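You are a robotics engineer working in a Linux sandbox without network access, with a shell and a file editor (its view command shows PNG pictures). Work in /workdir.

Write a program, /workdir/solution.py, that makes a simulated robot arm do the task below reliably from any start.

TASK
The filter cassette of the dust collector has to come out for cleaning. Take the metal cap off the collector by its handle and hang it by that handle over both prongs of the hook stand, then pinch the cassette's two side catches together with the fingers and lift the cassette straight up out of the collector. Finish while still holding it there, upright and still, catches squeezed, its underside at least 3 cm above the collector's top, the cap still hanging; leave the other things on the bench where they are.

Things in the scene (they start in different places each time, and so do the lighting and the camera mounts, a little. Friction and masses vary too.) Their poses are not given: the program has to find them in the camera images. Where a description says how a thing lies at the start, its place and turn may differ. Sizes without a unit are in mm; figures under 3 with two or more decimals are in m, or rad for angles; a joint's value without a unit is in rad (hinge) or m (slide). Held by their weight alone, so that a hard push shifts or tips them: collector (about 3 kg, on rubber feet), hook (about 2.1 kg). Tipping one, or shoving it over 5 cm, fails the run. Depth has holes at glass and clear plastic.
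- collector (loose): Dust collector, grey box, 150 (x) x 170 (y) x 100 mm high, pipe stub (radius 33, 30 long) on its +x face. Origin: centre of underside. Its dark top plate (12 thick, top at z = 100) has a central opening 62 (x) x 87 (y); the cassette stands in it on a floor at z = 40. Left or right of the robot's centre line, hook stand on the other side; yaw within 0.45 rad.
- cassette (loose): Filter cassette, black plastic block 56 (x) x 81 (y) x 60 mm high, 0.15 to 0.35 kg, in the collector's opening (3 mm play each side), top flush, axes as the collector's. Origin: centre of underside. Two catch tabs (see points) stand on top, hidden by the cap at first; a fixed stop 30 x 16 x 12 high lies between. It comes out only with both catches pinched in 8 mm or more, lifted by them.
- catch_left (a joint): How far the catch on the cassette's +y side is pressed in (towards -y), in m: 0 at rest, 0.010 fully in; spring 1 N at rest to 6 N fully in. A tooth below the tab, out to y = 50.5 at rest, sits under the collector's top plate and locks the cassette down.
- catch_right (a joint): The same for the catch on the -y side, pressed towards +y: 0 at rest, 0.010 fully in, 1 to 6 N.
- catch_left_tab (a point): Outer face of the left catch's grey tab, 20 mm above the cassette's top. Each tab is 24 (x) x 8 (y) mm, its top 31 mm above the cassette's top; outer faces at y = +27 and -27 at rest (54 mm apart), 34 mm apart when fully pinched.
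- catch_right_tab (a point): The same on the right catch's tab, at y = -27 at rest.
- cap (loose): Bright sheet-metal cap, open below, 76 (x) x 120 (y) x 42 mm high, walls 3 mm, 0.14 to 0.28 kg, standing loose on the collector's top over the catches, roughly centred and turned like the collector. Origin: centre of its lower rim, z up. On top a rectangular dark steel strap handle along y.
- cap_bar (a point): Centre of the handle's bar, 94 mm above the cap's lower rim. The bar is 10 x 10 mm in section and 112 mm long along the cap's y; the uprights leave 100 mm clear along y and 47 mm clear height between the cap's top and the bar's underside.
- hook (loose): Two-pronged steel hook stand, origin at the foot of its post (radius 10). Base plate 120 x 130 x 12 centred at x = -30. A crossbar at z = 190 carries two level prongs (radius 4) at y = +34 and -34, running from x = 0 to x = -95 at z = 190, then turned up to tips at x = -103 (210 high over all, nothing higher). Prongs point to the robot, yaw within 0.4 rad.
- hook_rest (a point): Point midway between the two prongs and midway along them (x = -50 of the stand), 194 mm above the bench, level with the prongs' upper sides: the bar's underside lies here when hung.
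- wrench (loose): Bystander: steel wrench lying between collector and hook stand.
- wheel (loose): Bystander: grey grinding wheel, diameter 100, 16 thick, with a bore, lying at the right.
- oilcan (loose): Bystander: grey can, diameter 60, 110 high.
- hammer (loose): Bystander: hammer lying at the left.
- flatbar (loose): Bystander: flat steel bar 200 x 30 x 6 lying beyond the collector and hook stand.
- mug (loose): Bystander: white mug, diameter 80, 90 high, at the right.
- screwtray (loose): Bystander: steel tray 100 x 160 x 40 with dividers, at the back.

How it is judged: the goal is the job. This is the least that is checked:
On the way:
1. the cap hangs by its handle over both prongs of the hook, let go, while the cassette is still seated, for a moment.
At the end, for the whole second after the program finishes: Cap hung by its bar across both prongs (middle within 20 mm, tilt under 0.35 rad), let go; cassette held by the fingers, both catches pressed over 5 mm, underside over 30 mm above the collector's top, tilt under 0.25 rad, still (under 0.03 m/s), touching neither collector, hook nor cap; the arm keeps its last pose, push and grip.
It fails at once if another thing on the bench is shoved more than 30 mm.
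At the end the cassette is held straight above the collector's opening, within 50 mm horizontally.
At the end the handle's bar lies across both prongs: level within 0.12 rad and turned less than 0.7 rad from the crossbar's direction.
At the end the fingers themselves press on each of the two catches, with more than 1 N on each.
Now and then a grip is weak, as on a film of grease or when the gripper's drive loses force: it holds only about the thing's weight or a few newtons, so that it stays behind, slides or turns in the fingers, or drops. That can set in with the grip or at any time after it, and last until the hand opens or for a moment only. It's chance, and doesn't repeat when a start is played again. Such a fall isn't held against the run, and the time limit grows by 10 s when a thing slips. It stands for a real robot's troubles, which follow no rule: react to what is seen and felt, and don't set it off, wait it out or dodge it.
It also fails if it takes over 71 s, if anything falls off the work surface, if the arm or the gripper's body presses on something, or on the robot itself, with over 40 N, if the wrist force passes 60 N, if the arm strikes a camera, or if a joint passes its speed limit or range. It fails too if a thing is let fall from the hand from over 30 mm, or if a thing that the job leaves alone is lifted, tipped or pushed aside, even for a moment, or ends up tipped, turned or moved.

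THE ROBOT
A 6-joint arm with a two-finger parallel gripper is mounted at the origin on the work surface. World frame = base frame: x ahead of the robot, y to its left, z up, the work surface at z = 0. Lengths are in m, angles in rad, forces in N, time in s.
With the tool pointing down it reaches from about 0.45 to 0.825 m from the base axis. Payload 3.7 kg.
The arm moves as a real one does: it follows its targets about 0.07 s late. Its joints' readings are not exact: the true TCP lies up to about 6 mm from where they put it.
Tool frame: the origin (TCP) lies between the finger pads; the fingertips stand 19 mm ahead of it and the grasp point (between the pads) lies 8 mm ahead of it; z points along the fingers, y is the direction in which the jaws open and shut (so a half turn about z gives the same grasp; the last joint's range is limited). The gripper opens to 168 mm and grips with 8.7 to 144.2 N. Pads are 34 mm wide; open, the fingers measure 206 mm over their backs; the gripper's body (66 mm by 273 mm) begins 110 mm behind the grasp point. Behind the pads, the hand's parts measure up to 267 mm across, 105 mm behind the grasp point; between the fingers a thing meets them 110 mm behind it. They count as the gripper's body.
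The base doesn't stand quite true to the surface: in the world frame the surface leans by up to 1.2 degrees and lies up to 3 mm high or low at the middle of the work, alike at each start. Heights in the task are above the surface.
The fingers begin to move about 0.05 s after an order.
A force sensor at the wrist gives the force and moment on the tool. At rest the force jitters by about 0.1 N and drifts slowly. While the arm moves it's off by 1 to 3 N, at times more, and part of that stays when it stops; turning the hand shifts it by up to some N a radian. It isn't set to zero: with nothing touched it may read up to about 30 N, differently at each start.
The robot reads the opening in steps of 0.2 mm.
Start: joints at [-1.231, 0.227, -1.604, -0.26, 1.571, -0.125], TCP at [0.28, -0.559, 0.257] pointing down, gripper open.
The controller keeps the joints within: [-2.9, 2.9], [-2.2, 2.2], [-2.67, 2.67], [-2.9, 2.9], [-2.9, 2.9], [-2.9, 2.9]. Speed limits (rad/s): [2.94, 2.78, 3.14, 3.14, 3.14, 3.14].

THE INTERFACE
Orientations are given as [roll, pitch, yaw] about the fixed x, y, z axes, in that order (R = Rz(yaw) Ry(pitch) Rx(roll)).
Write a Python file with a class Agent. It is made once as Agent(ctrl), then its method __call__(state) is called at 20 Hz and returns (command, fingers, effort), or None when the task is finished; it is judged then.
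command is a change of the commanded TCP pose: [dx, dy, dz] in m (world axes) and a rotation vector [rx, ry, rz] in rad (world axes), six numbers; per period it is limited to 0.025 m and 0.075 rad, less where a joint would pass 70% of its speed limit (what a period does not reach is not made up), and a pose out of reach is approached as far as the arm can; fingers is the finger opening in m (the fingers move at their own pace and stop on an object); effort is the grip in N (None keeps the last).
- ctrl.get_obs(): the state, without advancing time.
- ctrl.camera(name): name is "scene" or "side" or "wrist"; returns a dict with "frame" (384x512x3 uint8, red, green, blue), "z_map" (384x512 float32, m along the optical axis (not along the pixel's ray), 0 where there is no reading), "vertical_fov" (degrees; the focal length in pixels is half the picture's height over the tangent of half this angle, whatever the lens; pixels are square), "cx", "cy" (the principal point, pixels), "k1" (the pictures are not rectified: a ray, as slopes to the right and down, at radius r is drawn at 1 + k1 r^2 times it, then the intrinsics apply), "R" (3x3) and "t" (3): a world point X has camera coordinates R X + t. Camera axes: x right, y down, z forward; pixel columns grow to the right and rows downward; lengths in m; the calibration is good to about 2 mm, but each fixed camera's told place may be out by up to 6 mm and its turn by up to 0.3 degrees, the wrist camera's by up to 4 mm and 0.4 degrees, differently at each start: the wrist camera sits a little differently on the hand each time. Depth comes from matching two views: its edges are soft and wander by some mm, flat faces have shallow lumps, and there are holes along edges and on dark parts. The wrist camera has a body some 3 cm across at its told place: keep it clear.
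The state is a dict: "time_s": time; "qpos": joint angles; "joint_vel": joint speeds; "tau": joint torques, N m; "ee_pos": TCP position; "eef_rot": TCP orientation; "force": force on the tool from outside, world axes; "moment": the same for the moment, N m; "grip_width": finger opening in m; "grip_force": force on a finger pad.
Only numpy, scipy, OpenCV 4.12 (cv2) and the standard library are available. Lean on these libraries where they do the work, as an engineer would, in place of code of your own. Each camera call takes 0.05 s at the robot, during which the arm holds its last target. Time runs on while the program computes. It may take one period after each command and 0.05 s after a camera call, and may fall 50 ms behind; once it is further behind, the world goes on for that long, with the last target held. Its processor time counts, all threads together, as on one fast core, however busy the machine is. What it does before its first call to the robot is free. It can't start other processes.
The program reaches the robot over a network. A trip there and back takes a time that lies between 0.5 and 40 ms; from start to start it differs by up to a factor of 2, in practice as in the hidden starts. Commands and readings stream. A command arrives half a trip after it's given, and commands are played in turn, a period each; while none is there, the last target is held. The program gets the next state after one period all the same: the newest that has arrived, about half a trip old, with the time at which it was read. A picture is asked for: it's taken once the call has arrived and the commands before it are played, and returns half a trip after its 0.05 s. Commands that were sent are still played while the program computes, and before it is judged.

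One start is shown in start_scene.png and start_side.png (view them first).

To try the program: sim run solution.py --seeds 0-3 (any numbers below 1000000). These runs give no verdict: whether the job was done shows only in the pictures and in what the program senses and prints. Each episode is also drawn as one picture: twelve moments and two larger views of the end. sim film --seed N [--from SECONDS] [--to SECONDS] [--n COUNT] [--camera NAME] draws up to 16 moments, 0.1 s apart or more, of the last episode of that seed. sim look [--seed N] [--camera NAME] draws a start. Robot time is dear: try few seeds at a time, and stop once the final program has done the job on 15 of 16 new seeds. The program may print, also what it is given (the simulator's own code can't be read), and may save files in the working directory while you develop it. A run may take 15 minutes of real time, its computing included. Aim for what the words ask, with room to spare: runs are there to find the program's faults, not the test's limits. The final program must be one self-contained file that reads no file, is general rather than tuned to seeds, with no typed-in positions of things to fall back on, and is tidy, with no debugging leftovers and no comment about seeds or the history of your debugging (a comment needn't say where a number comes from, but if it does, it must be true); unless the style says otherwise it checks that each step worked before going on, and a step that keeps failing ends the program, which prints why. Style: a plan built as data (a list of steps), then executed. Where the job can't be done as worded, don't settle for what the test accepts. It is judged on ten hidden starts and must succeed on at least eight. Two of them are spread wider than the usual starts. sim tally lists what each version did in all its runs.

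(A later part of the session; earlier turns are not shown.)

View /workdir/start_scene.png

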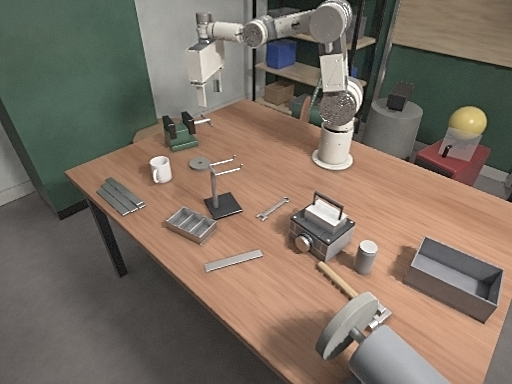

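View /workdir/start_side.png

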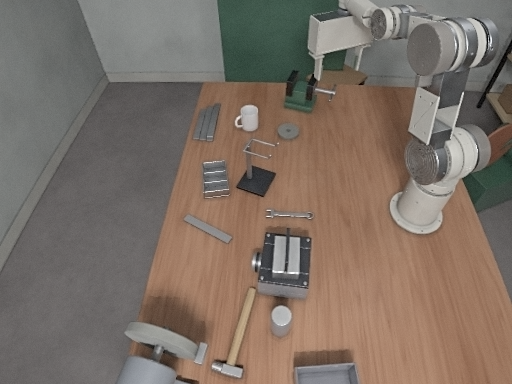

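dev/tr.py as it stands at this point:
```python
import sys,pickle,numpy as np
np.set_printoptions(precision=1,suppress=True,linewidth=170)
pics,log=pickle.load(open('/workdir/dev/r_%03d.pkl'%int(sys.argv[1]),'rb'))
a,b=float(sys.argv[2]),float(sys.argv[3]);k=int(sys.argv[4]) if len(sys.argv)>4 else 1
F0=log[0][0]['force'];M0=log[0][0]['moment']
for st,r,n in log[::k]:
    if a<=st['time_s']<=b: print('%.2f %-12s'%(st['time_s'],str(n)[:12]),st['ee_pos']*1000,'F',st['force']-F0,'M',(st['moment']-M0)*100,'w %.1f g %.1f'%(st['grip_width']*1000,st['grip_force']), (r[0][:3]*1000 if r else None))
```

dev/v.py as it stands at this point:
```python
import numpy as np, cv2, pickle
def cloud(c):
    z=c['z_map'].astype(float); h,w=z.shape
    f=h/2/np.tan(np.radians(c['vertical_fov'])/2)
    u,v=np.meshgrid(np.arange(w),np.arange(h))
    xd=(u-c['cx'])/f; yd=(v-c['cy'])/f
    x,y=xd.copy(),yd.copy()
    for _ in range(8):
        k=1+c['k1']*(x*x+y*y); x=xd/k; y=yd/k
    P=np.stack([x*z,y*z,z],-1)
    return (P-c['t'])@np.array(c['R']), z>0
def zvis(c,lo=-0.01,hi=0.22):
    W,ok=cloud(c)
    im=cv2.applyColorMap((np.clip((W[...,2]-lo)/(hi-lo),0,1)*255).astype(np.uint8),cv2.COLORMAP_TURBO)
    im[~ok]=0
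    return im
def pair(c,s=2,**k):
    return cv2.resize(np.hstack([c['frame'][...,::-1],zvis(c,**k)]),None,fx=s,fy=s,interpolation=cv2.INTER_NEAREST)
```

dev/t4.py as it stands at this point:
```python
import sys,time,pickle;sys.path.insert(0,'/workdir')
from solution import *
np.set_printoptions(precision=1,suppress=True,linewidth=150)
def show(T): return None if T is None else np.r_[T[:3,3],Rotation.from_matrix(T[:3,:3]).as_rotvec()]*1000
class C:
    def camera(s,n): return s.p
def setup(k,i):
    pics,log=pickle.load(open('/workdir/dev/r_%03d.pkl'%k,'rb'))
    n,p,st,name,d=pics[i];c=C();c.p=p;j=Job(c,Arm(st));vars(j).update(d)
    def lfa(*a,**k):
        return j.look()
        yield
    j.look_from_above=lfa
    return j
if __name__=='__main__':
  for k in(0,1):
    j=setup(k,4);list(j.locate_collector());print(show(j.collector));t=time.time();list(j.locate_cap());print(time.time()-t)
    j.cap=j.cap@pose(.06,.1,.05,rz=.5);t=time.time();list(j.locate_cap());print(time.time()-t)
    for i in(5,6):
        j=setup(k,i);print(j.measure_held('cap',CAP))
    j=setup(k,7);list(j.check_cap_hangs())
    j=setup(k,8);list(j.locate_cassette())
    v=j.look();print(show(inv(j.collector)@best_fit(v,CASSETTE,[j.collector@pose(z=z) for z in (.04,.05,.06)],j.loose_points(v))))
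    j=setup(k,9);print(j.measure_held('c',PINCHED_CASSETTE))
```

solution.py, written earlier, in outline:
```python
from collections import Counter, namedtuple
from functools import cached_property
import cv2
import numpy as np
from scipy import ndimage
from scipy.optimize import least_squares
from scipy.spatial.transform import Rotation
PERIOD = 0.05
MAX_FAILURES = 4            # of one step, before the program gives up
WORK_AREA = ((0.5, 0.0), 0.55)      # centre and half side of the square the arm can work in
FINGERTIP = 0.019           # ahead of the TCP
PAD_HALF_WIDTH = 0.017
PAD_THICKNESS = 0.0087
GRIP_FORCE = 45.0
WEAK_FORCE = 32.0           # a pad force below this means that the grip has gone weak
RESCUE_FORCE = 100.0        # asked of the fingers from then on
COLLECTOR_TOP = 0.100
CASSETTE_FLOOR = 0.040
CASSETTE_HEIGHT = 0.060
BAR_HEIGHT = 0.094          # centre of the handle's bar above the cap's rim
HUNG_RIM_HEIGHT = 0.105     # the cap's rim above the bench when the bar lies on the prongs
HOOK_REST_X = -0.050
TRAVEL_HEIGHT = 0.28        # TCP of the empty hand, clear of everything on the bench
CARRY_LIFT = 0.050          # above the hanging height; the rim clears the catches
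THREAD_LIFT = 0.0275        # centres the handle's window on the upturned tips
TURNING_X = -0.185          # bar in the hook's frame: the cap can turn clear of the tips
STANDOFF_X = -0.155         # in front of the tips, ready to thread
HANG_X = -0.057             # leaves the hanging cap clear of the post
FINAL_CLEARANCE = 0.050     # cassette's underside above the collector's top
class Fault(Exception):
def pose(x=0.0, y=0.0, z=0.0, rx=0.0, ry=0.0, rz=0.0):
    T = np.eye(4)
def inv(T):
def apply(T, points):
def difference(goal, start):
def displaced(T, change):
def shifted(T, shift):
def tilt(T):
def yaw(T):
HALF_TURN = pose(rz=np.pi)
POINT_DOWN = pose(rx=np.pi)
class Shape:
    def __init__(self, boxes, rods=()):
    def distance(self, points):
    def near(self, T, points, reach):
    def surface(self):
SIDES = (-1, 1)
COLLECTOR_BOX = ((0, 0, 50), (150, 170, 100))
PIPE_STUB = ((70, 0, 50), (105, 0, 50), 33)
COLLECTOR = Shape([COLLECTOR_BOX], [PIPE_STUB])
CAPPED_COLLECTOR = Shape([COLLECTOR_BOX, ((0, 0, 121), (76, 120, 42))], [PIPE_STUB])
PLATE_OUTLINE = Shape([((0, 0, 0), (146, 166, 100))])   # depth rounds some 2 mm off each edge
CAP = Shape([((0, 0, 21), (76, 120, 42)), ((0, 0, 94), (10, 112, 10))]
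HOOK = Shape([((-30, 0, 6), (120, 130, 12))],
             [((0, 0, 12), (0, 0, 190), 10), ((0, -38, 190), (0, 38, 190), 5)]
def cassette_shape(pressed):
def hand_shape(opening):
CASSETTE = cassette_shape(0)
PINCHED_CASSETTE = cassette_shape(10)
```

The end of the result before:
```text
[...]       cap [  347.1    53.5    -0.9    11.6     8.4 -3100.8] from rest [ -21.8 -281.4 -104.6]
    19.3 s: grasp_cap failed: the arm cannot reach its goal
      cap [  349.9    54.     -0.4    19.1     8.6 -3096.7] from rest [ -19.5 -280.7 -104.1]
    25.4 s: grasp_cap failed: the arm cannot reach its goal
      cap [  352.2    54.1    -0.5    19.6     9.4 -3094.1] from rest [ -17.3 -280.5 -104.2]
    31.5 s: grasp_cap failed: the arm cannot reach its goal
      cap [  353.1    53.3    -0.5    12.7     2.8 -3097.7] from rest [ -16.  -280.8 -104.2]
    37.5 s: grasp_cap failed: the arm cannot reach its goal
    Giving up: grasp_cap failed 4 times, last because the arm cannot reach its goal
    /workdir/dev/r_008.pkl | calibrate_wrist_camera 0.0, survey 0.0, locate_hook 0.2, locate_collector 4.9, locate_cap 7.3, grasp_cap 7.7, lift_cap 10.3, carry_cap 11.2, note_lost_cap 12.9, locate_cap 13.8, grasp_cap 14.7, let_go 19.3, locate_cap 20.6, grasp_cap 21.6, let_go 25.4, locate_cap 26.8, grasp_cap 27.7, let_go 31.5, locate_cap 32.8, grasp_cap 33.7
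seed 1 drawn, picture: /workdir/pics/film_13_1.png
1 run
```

```bash
cd /workdir/dev; python3 tr.py 7 9.9 11.6; python3 tr.py 7 11.6 14 6; echo;  python3 tr.py 7 21.0 21.7; python3 -c "
from v import *
A=[]
for k,i in((7,-3),(8,-1)):
    pics,log=pickle.load(open('r_%03d.pkl'%k,'rb'))
    A.append(pair(pics[i][1],2,hi=.22)[:600])
    print(np.array([s['qpos'] for s,_,_ in log]).min(0))
cv2.imwrite('a.png',np.vstack(A))"; cd ..; sim film --seed 5 --from 21.1 --to 22.3 --n 12 --camera side
```

View /workdir/dev/a.png

View /workdir/pics/film_13_1.png

```text
9.93 grasp_cap    [ 492.4 -105.   190.1] F [ 0.3 -0.1  0.2] M [ 2.   2.6 -9.6] w 14.9 g 0.0 [0. 0. 0.]
9.98 grasp_cap    [ 492.3 -105.1  190.1] F [ 0.3 -0.1  0.1] M [ 2.   2.9 -9.6] w 14.0 g 0.0 [0. 0. 0.]
10.03 grasp_cap    [ 492.3 -105.1  190.1] F [ 0.8 -0.3 -0.5] M [  1.   -5.4 -13.6] w 9.6 g 45.4 [0. 0. 0.]
10.08 grasp_cap    [ 492.3 -105.1  190.1] F [ 0.3 -0.1 -0.8] M [  3.7   3.9 -10.1] w 9.3 g 45.0 [0. 0. 0.]
10.13 lift_cap     [ 492.3 -105.1  190.1] F [ 0.3  0.  -0.8] M [  4.7   4.1 -10.5] w 9.3 g 45.0 [-0.  -0.   0.9]
10.18 lift_cap     [ 492.3 -105.1  190.1] F [ 0.4 -0.  -0.8] M [ 4.2  3.8 -9.9] w 9.3 g 45.0 [-0.  -0.   2.7]
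10.23 lift_cap     [ 492.2 -105.1  190.1] F [ 0.8 -0.3 -2.2] M [ 1.2 -3.2 -9.7] w 9.6 g 35.4 [-0.  -0.   4.3]
10.28 lift_cap     [ 491.5 -104.8  190.7] F [ 0.1 -0.5 -4.1] M [ 1.6  3.7 -9.8] w 9.6 g 31.7 [-0.  -0.   5.6]
10.33 lift_cap     [ 491.  -104.6  192.9] F [-0.1  0.1 -4.4] M [ 3.8  7.3 -9.2] w 9.6 g 31.3 [-0.1 -0.   6.5]
10.38 lift_cap     [ 490.9 -104.7  197.6] F [-0.1 -0.1 -4.3] M [ 1.7  6.5 -9.5] w 9.6 g 31.3 [-0.1 -0.   7. ]
10.43 lift_cap     [ 491.2 -104.8  204. ] F [-0.2  0.5 -3.3] M [ 1.3  4.  -8.4] w 9.6 g 31.3 [-0.1 -0.   7. ]
10.48 lift_cap     [ 491.6 -105.   211.5] F [ 0.3 -0.1 -2.7] M [ 1.7  3.1 -9.4] w 9.6 g 31.3 [-0.1 -0.   6.5]
10.53 lift_cap     [ 491.9 -105.1  219.4] F [ 0.4 -0.  -1.8] M [ 0.8  3.  -9.7] w 9.6 g 31.3 [-0.  -0.   5.6]
10.58 lift_cap     [ 492.1 -105.3  227.1] F [ 0.4 -0.3 -1.4] M [  1.5   3.7 -10.1] w 9.6 g 31.3 [-0.  -0.   4.3]
10.63 lift_cap     [ 492.4 -105.4  234. ] F [ 0.5  0.2 -1. ] M [ 1.8  4.7 -9.3] w 9.6 g 31.3 [-0.  -0.   2.7]
10.68 lift_cap     [ 492.6 -105.5  239.8] F [-0.2  0.2 -1. ] M [ 2.7  5.4 -9.7] w 9.6 g 31.3 [-0.  -0.   0.9]
10.73 lift_cap     [ 492.8 -105.6  243.9] F [0.5 0.1 0.1] M [ 2.1  4.5 -9.8] w 9.6 g 31.3 [0. 0. 0.]
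10.78 lift_cap     [ 492.8 -105.6  246.1] F [ 0.7 -0.1  0.1] M [ 2.   2.1 -9.5] w 9.6 g 31.3 [0. 0. 0.]
10.83 lift_cap     [ 492.6 -105.5  246.2] F [ 0.2 -0.2 -1.5] M [ 1.8  4.3 -9. ] w 9.6 g 31.3 [0. 0. 0.]
10.88 lift_cap     [ 492.4 -105.4  245.7] F [-0.  -0.2 -1.9] M [ 4.   6.7 -9.4] w 9.6 g 31.3 [0. 0. 0.]
10.93 lift_cap     [ 492.3 -105.4  245.2] F [ 0.2 -0.2 -1.9] M [ 1.7  3.6 -9.3] w 9.6 g 31.3 [0. 0. 0.]
10.98 lift_cap     [ 492.2 -105.4  244.7] F [ 0.3 -0.  -2.1] M [ 1.8  3.9 -9.4] w 9.6 g 31.3 [0. 0. 0.]
11.03 put_cap_back [ 492.1 -105.3  244.3] F [ 0.1 -0.  -2. ] M [  1.8   3.2 -10. ] w 9.6 g 31.3 [0. 0. 0.]
11.08 put_cap_back [ 492.  -105.3  244.2] F [ 0.4 -0.1 -2.1] M [ 2.6  3.2 -9.9] w 9.6 g 31.3 [0. 0. 0.]
11.13 put_cap_back [ 492.  -105.3  244.1] F [ 0.4 -0.1 -2. ] M [ 2.   3.4 -9.5] w 9.6 g 31.3 [0. 0. 0.]
11.18 put_cap_back [ 492.  -105.3  244.1] F [ 0.4 -0.1 -2.1] M [  2.4   3.5 -10.1] w 9.6 g 31.3 [0.  0.4 0. ]
11.23 put_cap_back [ 492.  -105.3  244.1] F [ 0.4 -0.2 -2. ] M [ 1.4  2.8 -9.6] w 9.6 g 31.3 [0.  0.4 0. ]
11.28 put_cap_back [ 492.  -105.3  244.1] F [ 0.2 -0.1 -2.1] M [ 1.7  1.9 -9.8] w 9.6 g 31.3 [ 0.   0.  -1.5]
11.33 put_cap_back [ 491.8 -105.2  243.9] F [ 0.6 -0.5 -1.8] M [ -1.    1.5 -10.1] w 9.6 g 31.3 [ 0.   0.  -1.5]
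11.38 put_cap_back [ 491.7 -104.9  243.4] F [ 0.1  0.2 -1.7] M [  4.4   7.  -10.3] w 9.6 g 31.3 [ 0.   0.  -1.5]
11.43 put_cap_back [ 491.8 -104.9  242.4] F [ 0.1 -0.2 -1.1] M [ 2.5  0.8 -9.1] w 9.6 g 31.3 [ 0.   0.  -1.5]
11.48 put_cap_back [ 491.8 -104.8  240.9] F [ 0.1  0.  -1.6] M [ 1.7  3.  -9.5] w 9.6 g 31.3 [ 0.   0.  -1.5]
11.53 put_cap_back [ 491.7 -104.7  239.2] F [ 0.3 -0.2 -1.9] M [ 2.4  4.5 -9.3] w 9.6 g 31.3 [ 0.   0.  -1.5]
11.58 put_cap_back [ 491.7 -104.6  237.4] F [ 0.5  0.2 -2.2] M [ 2.7  3.5 -9.4] w 9.6 g 31.3 [ 0.   0.  -1.5]
11.88 put_cap_back [ 492.  -104.4  228.6] F [ 0.2 -0.4 -1.7] M [ 1.6  4.  -9.9] w 9.6 g 31.3 [ 0.   0.  -1.5]
12.18 put_cap_back [ 492.2 -104.3  219.6] F [ 0.4 -0.4 -1.7] M [ 1.3  2.8 -9.3] w 9.6 g 31.3 [ 0.   0.  -1.5]
12.48 put_cap_back [ 492.3 -104.3  210.7] F [ 0.4  0.  -2.1] M [ 2.3  3.4 -9.4] w 9.6 g 31.3 [ 0.   0.  -1.5]
12.78 put_cap_back [ 492.3 -104.3  201.6] F [ 0.3 -0.3 -1.7] M [ 2.9  3.3 -9. ] w 9.6 g 31.3 [ 0.   0.  -1.5]
13.08 put_cap_back [ 492.4 -104.3  192.7] F [ 0.4 -0.  -1.9] M [ 1.7  3.1 -9.1] w 9.6 g 31.3 [ 0.   0.  -1.5]
13.38 put_cap_back [ 491.9 -104.1  189.1] F [ 0.1 -0.1  0.4] M [ 1.   4.4 -9.6] w 15.4 g 0.0 [0. 0. 0.]
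13.68 put_cap_back [ 492.4 -104.2  190.2] F [ 0.2 -0.3 -0.1] M [ 1.4  4.8 -9.7] w 33.8 g 0.0 [-0.  -0.   1.3]
13.98 put_cap_back [ 490.9 -103.7  210.2] F [ 0.6 -0.2 -2. ] M [ 1.5  2.8 -9.4] w 34.1 g 0.0 [-0.1 -0.  10.9]

21.01 carry_cap    [487.7 255.8 232.4] F [ 0.9 -0.  -1.7] M [  8.5   0.6 -10.8] w 9.6 g 45.0 [ 6.   8.6 -1.8]
21.06 carry_cap    [494.6 266.2 229.3] F [ 0.7  0.5 -1.6] M [ 13.8  -2.7 -10.4] w 9.6 g 45.0 [ 5.   7.1 -1.5]
21.11 carry_cap    [501.  275.8 226.4] F [ 1.4  1.4 -1.5] M [ 20.1  -7.3 -10.4] w 9.6 g 45.0 [ 3.7  5.3 -1.1]
21.16 carry_cap    [506.5 284.1 223.9] F [ 1.6  1.2 -2. ] M [ 25.  -11.5 -10.1] w 9.6 g 45.0 [ 2.3  3.3 -0.7]
21.21 carry_cap    [510.9 290.8 221.9] F [ 1.6  1.4 -0.5] M [ 23.8  -9.1 -10.5] w 10.5 g 0.0 [ 0.8  1.1 -0.2]
21.26 carry_cap    [514.2 295.5 220.5] F [2.1 2.1 0. ] M [ 27.1 -14.4 -10.1] w 15.7 g 0.0 [0. 0. 0.]
21.31 carry_cap    [515.9 298.1 219.7] F [ 2.   2.  -0.6] M [ 27.  -13.2  -9.9] w 22.5 g 0.0 [0. 0. 0.]
21.36 carry_cap    [516.3 298.7 219.9] F [ 1.   0.9 -0.6] M [ 13.5  -1.2 -10.6] w 27.4 g 0.0 [0. 0. 0.]
21.41 carry_cap    [516.6 298.6 221.5] F [0.6 0.1 0.1] M [ 5.2  3.3 -9.8] w 27.9 g 0.0 [0. 0. 0.]
21.46 carry_cap    [517.  298.6 223.7] F [ 0.5 -0.2  0.4] M [  3.1   4.6 -10.6] w 23.3 g 0.0 [0. 0. 0.]
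21.51 carry_cap    [517.3 298.5 225.4] F [ 0.2 -0.2  0.6] M [  2.    4.9 -10.3] w 16.7 g 0.0 [0. 0. 0.]
21.56 carry_cap    [517.4 298.5 226.2] F [ 0.1 -0.1  0.8] M [  1.4   5.5 -11.6] w 9.3 g 0.0 [0. 0. 0.]
21.61 note_lost_ca [517.3 298.5 226.2] F [ 0.1 -0.3 -0.4] M [  0.8   7.4 -10.8] w 3.4 g 0.0 [0. 0. 0.]
21.66 note_lost_ca [517.2 298.4 225.9] F [ 0.3 -0.4 -0.1] M [  1.3   7.7 -11.1] w 1.2 g 0.0 [0. 0. 0.]
[-1.23110262 -0.29937291 -2.14552488 -0.53056204  1.5665369  -0.12510897]
[-1.23110445 -0.83173904 -2.67349967 -0.82443633  1.56704524 -0.12510185]
picture: /workdir/pics/part_1_5.png
```

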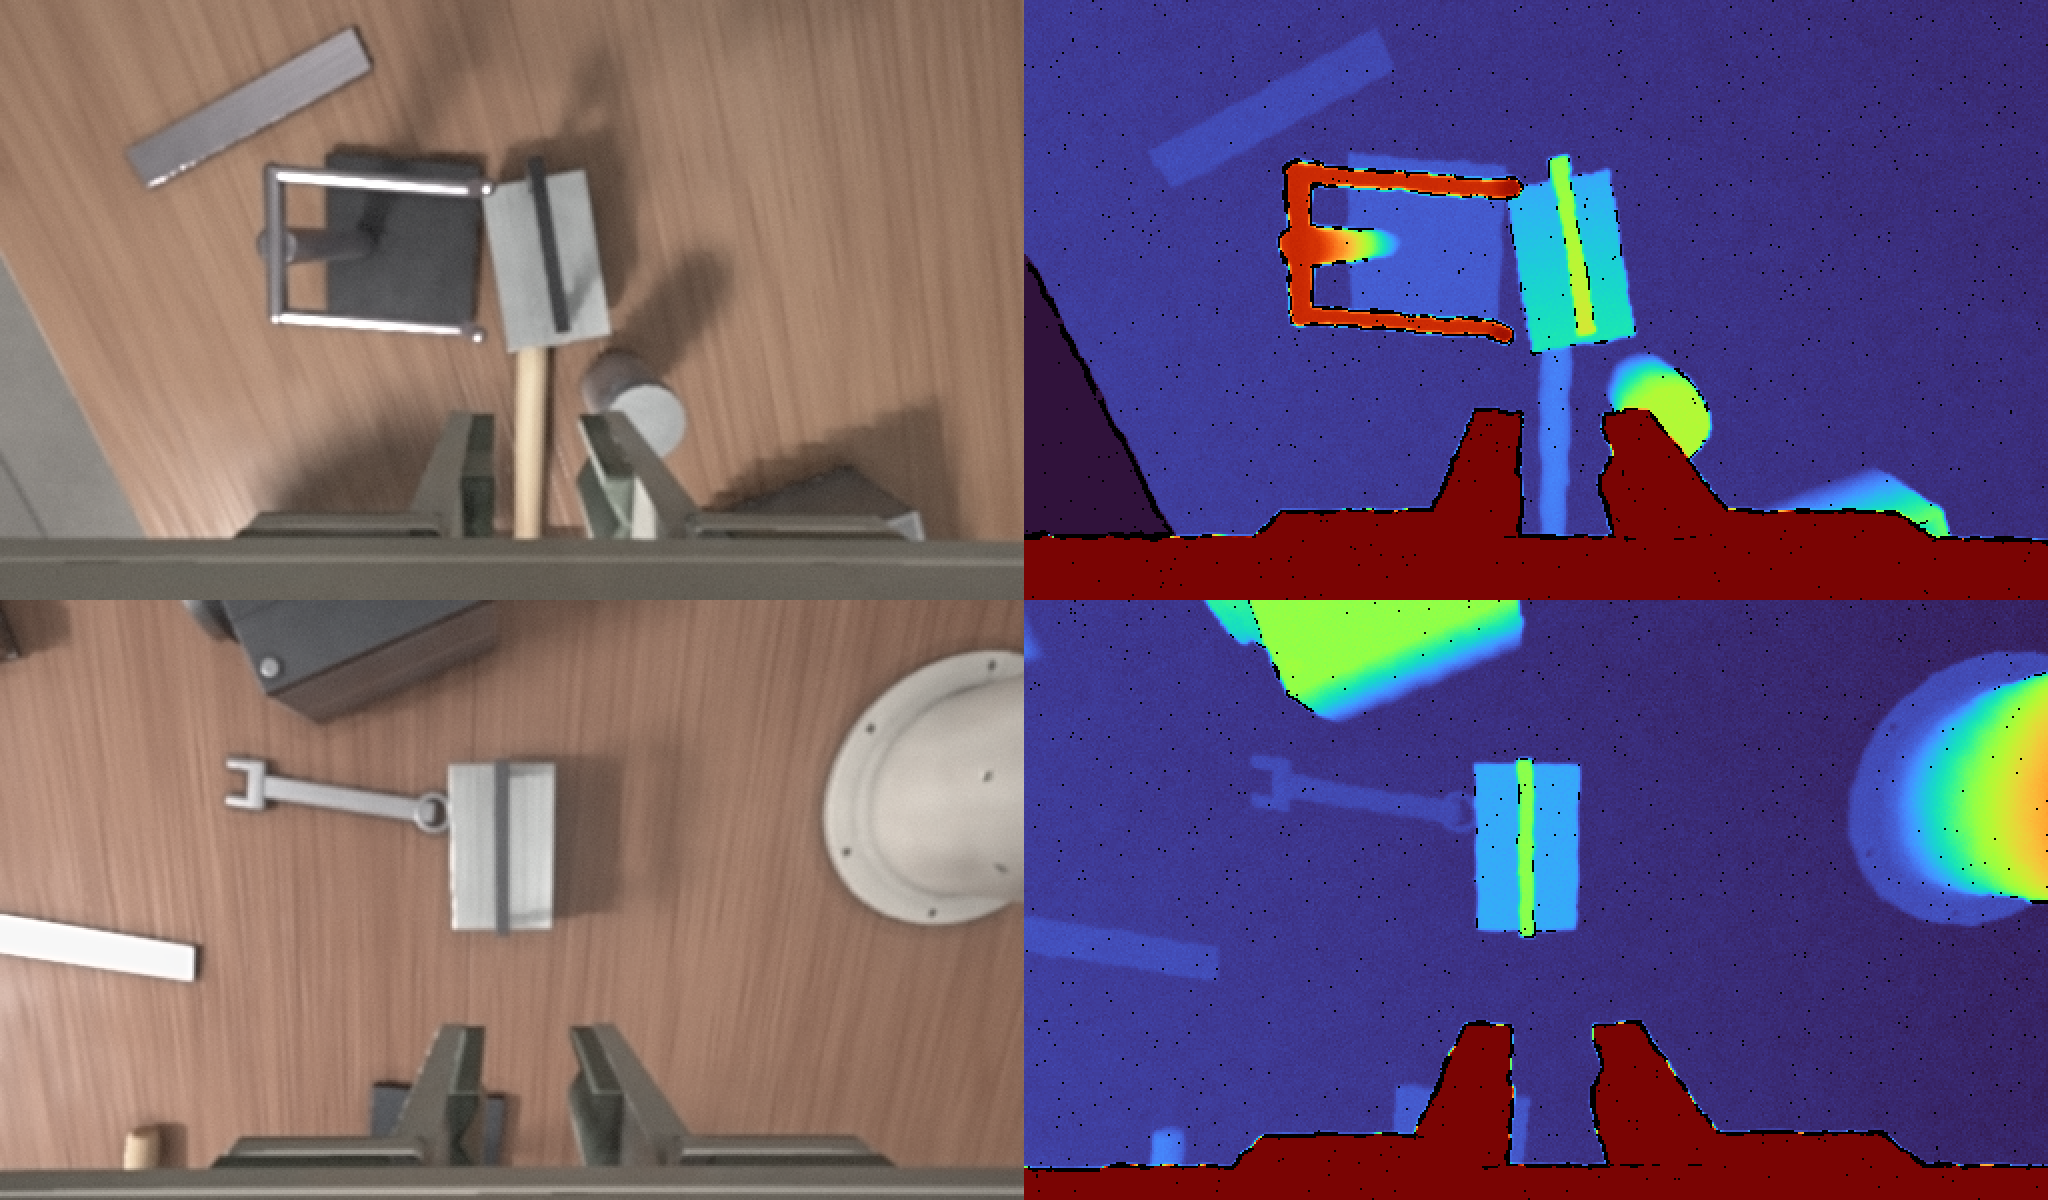

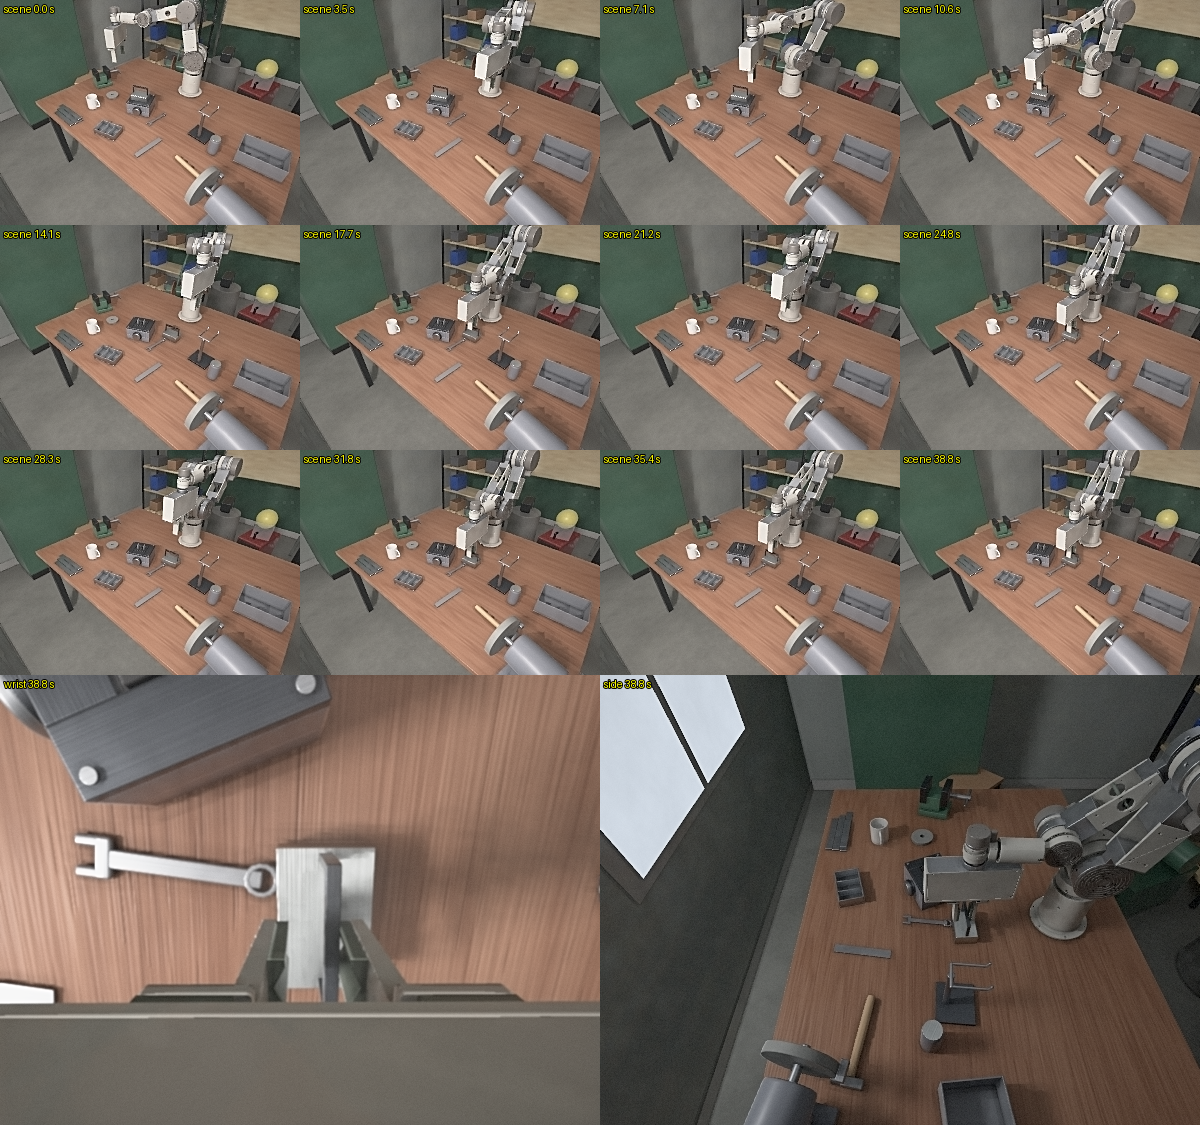

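```bash
cd /workdir/dev; cat > t6.py <<'E'
from t4 import *
import solution as S
pics,log=pickle.load(open('r_007.pkl','rb'));print([(i,p[3]) for i,p in enumerate(pics)])
for i in (8,9):
    j=setup(7,i);v=j.look();P=j.loose_points(v)
    print('guess',show(j.cap),show(best_fit(v,CAP,[j.cap],P)))
    for g in clusters(P,j.cap[:2,3],.25)[:1]:
        print(len(g),g.mean(0)*1000)
        for T in resting_poses(CAP,g,CAP_TIPS):
            F=fit(CAP,T,g,ANY_POSE,gates=(0.025,0.008),count=150);print(show(T),show(F),np.array(v.evidence(CAP,F))*100,CAP.near(F,g,.004).mean().round(2))
# kinematics
Q=[];X=[];Z=[]
for k in range(9):
    pics,log=pickle.load(open('r_%03d.pkl'%k,'rb'))
    for st,r,n in log: Q.append(st['qpos']);X.append(st['ee_pos']);Z.append(Rotation.from_euler('xyz',st['eef_rot']).as_matrix()[:,2])
    g=[st['grip_force'] for st,r,n in log if n in('lift_cap','carry_cap','thread_handle','lift_cassette','check_cassette_held')];print(k,min(g),max(g))
Q,X,Z=map(np.array,(Q,X,Z));e=np.c_[np.cos(Q[:,0]),np.sin(Q[:,0]),0*Q[:,0]];t=np.c_[-e[:,1],e[:,0],0*Q[:,0]];u=np.array([0,0,1.])
a=Q[:,1];b=a-Q[:,2];c=b+Q[:,3]
d=lambda a:e*np.sin(a)[:,None]+u*np.cos(a)[:,None]
A=np.stack([d(a),d(b),d(c),Z,t,e,u+0*e],-1).reshape(-1,7);r=np.linalg.lstsq(A,X.ravel(),rcond=None);print(r[0]*1000,np.sqrt(r[1]/len(A))*1000)
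E
python3 t6.py
```

```text
[(0, 'calibrate_wrist_camera'), (1, 'survey'), (2, 'survey'), (3, 'locate_hook'), (4, 'locate_collector'), (5, 'locate_cap'), (6, 'locate_cap'), (7, 'lift_cap'), (8, 'locate_cap'), (9, 'locate_cap'), (10, 'locate_cap'), (11, 'locate_cap')]
guess [ 517.8  297.8  135.6    6.   -11.6 -364.8] None
7354 [530.2 336.9  84.8]
[530.4 336.9  29.5   0.    0.   78. ] [532.5 332.1  19.8 216.3 -12.  -68.7] [30.4 23.4] 0.48
[ 530.2  337.    29.5    0.     0.  1648.8] [ 533.   332.1   19.5  -15.5 -306.9 3025.6] [29.8 22.1] 0.48
[  530.    336.8    29.5    -0.     -0.  -3063.6] [ 530.5  334.1   20.2  -26.  -328.7 3105.9] [29.5 26.4] 0.47
[  530.2   336.7    29.5     0.      0.  -1492.8] [531.6 334.1  20.2 215.3 -18.8 -24. ] [29.2 26.1] 0.47
[ 485.4  333.8   57.8  -61.2 1569.9   61.2] [ 479.8  331.4   90.6 -131.2 1975.7  -32.1] [11.7 44.5] 0.28
[  533.3   292.1    57.8 -1266.4  1171.3  1266.4] [  509.3   288.8    88.7 -1619.6  1285.7  1291.8] [ 6.  61.9] 0.27
[  575.    340.     57.8  2181.6    85.1 -2181.6] [  555.1   335.7    70.6  2353.3  -204.2 -2052.9] [ 8.  51.1] 0.29
[  527.1   381.6    57.8  1151.6  1245.1 -1151.6] [  517.5   390.9    68.4  1364.1  1243.5 -1377.9] [10.6 54.9] 0.26
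[ 496.9  334.3  100.9  -81.9 2098.8   47. ] [ 476.5  337.1   93.3 -175.5 1987.9  -35.7] [11.7 47.3] 0.27
[  532.8   303.6   100.9 -1659.2  1534.6   951.7] [  505.5   302.4    95.1 -1437.4  1712.    987. ] [ 8.1 60.4] 0.26
[  563.5   339.4   100.9  2689.9   104.9 -1543. ] [ 535.2  335.2   97.7 2914.1   88.1 -870.8] [11.  47.2] 0.3
[ 527.6  370.2  100.9 1514.5 1637.5 -868.8] [  516.7   383.6    76.3  1398.5  1401.1 -1378. ] [ 9.5 53.3] 0.23
[ 527.   370.9   25.6 1569.9   61.2   61.2] [ 529.7  366.3    8.7 1736.9  100.5  192.4] [9.8 0.9] 0.24
[ 496.2  333.7   25.6 1171.3 1266.4 1266.4] [ 510.7  332.     0.3 1248.5 1019.4 1428.3] [11.8  5.2] 0.21
[  533.4   302.8    25.6    85.1 -2181.6 -2181.6] [  526.8   324.8    28.     19.4  -775.4 -2828.7] [10.  44.9] 0.35
[  564.2   340.     25.6  1245.1 -1151.6 -1151.6] [  571.8   328.9    52.5  1747.5 -1757.1 -1031.9] [ 9.4 22.1] 0.27
guess [ 530.5  361.4    7.3 1717.9  140.2  252.1] [ 531.   354.     5.9 1721.5  121.8  225.5]
6094 [543.9 318.4  82. ]
[544.1 318.3  27.2   0.    0.  186.4] [ 530.2  310.1   15.2  222.1  -16.8 -141.2] [36.4  6.9] 0.68
[ 544.   318.6   27.2    0.     0.  1757.2] [ 530.8  313.    15.8  -22.8 -333.5 3026.5] [35.5 10. ] 0.66
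[  543.7   318.4    27.2    -0.     -0.  -2955.2] [ 530.2  311.3   15.4  -44.8 -338.9 3056.9] [35.7  9.7] 0.67
[  543.9   318.1    27.2     0.      0.  -1384.4] [ 530.1  305.7   14.1  226.2  -20.5 -107.4] [37.9  0.4] 0.68
[ 499.7  309.9   55.2 -146.4 1565.8  146.4] [ 504.6  303.    62.5  240.6 1168.6   51.1] [10.6 42.1] 0.5
[  552.4   274.2    55.2 -1345.2  1115.2  1345.2] [  552.4   254.5    86.6 -1346.   1399.6   996.5] [11.6 53.9] 0.38
[  588.1   326.8    55.2  2123.7   198.5 -2123.7] [  598.9   313.     49.9 -2087.2  -246.3  2163.1] [15.3 34.3] 0.32
[  535.5   362.6    55.2  1070.8  1291.6 -1070.8] [ 529.8  364.8   62.5 1041.3 1400.1 -904. ] [ 9.7 42.5] 0.33
[ 511.   311.8   98.1 -195.6 2092.9  112.2] [ 516.9  293.    90.7  297.  2091.8  177.2] [11.  41.2] 0.51
[  550.4   285.4    98.1 -1757.2  1456.8  1008. ] [  548.8   260.3    86.7 -1330.1  1385.3   948.2] [ 9.7 54. ] 0.38
[  576.9   324.9    98.1  2636.1   246.4 -1512.1] [  578.8   286.5    97.  -2599.7   -99.9  1469.1] [17.9 31.7] 0.4
[ 537.4  351.3   98.1 1411.7 1702.8 -809.8] [ 534.4  334.9  107.8 1615.1 1690.6 -614.6] [10.9 52.6] 0.35
[ 537.3  352.1   22.8 1565.8  146.4  146.4] [ 532.7  354.5    6.1 1717.8  110.2  221.7] [11.7  0.5] 0.31
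[ 510.2  311.7   22.8 1115.2 1345.2 1345.2] [ 502.2  292.8   53.4 1095.2 1977.8  659.2] [10.9 12.8] 0.42
[  550.6   284.6    22.8   198.5 -2123.7 -2123.7] [  539.7   271.8    60.3   519.  -2686.7 -1312.3] [ 9.9 17.7] 0.4
[  577.7   325.     22.8  1291.6 -1070.8 -1070.8] [  562.5   331.7     1.8  1494.5  -854.3 -1127.2] [10.1  6. ] 0.26
0 49.91122126579285 50.008819699287415
1 49.93010401725769 50.0592827796936
2 28.68558794260025 45.004608035087585
3 44.92810785770416 45.06274402141571
4 44.946842193603516 56.0088651998376
5 44.93724703788757 45.051310658454895
6 0.0 47.36494244234564
7 0.0 45.000391602516174
8 0.0 45.000736713409424
[334.6 325.7 230.2 294.4  78.    0.  309.6] [0.]
```

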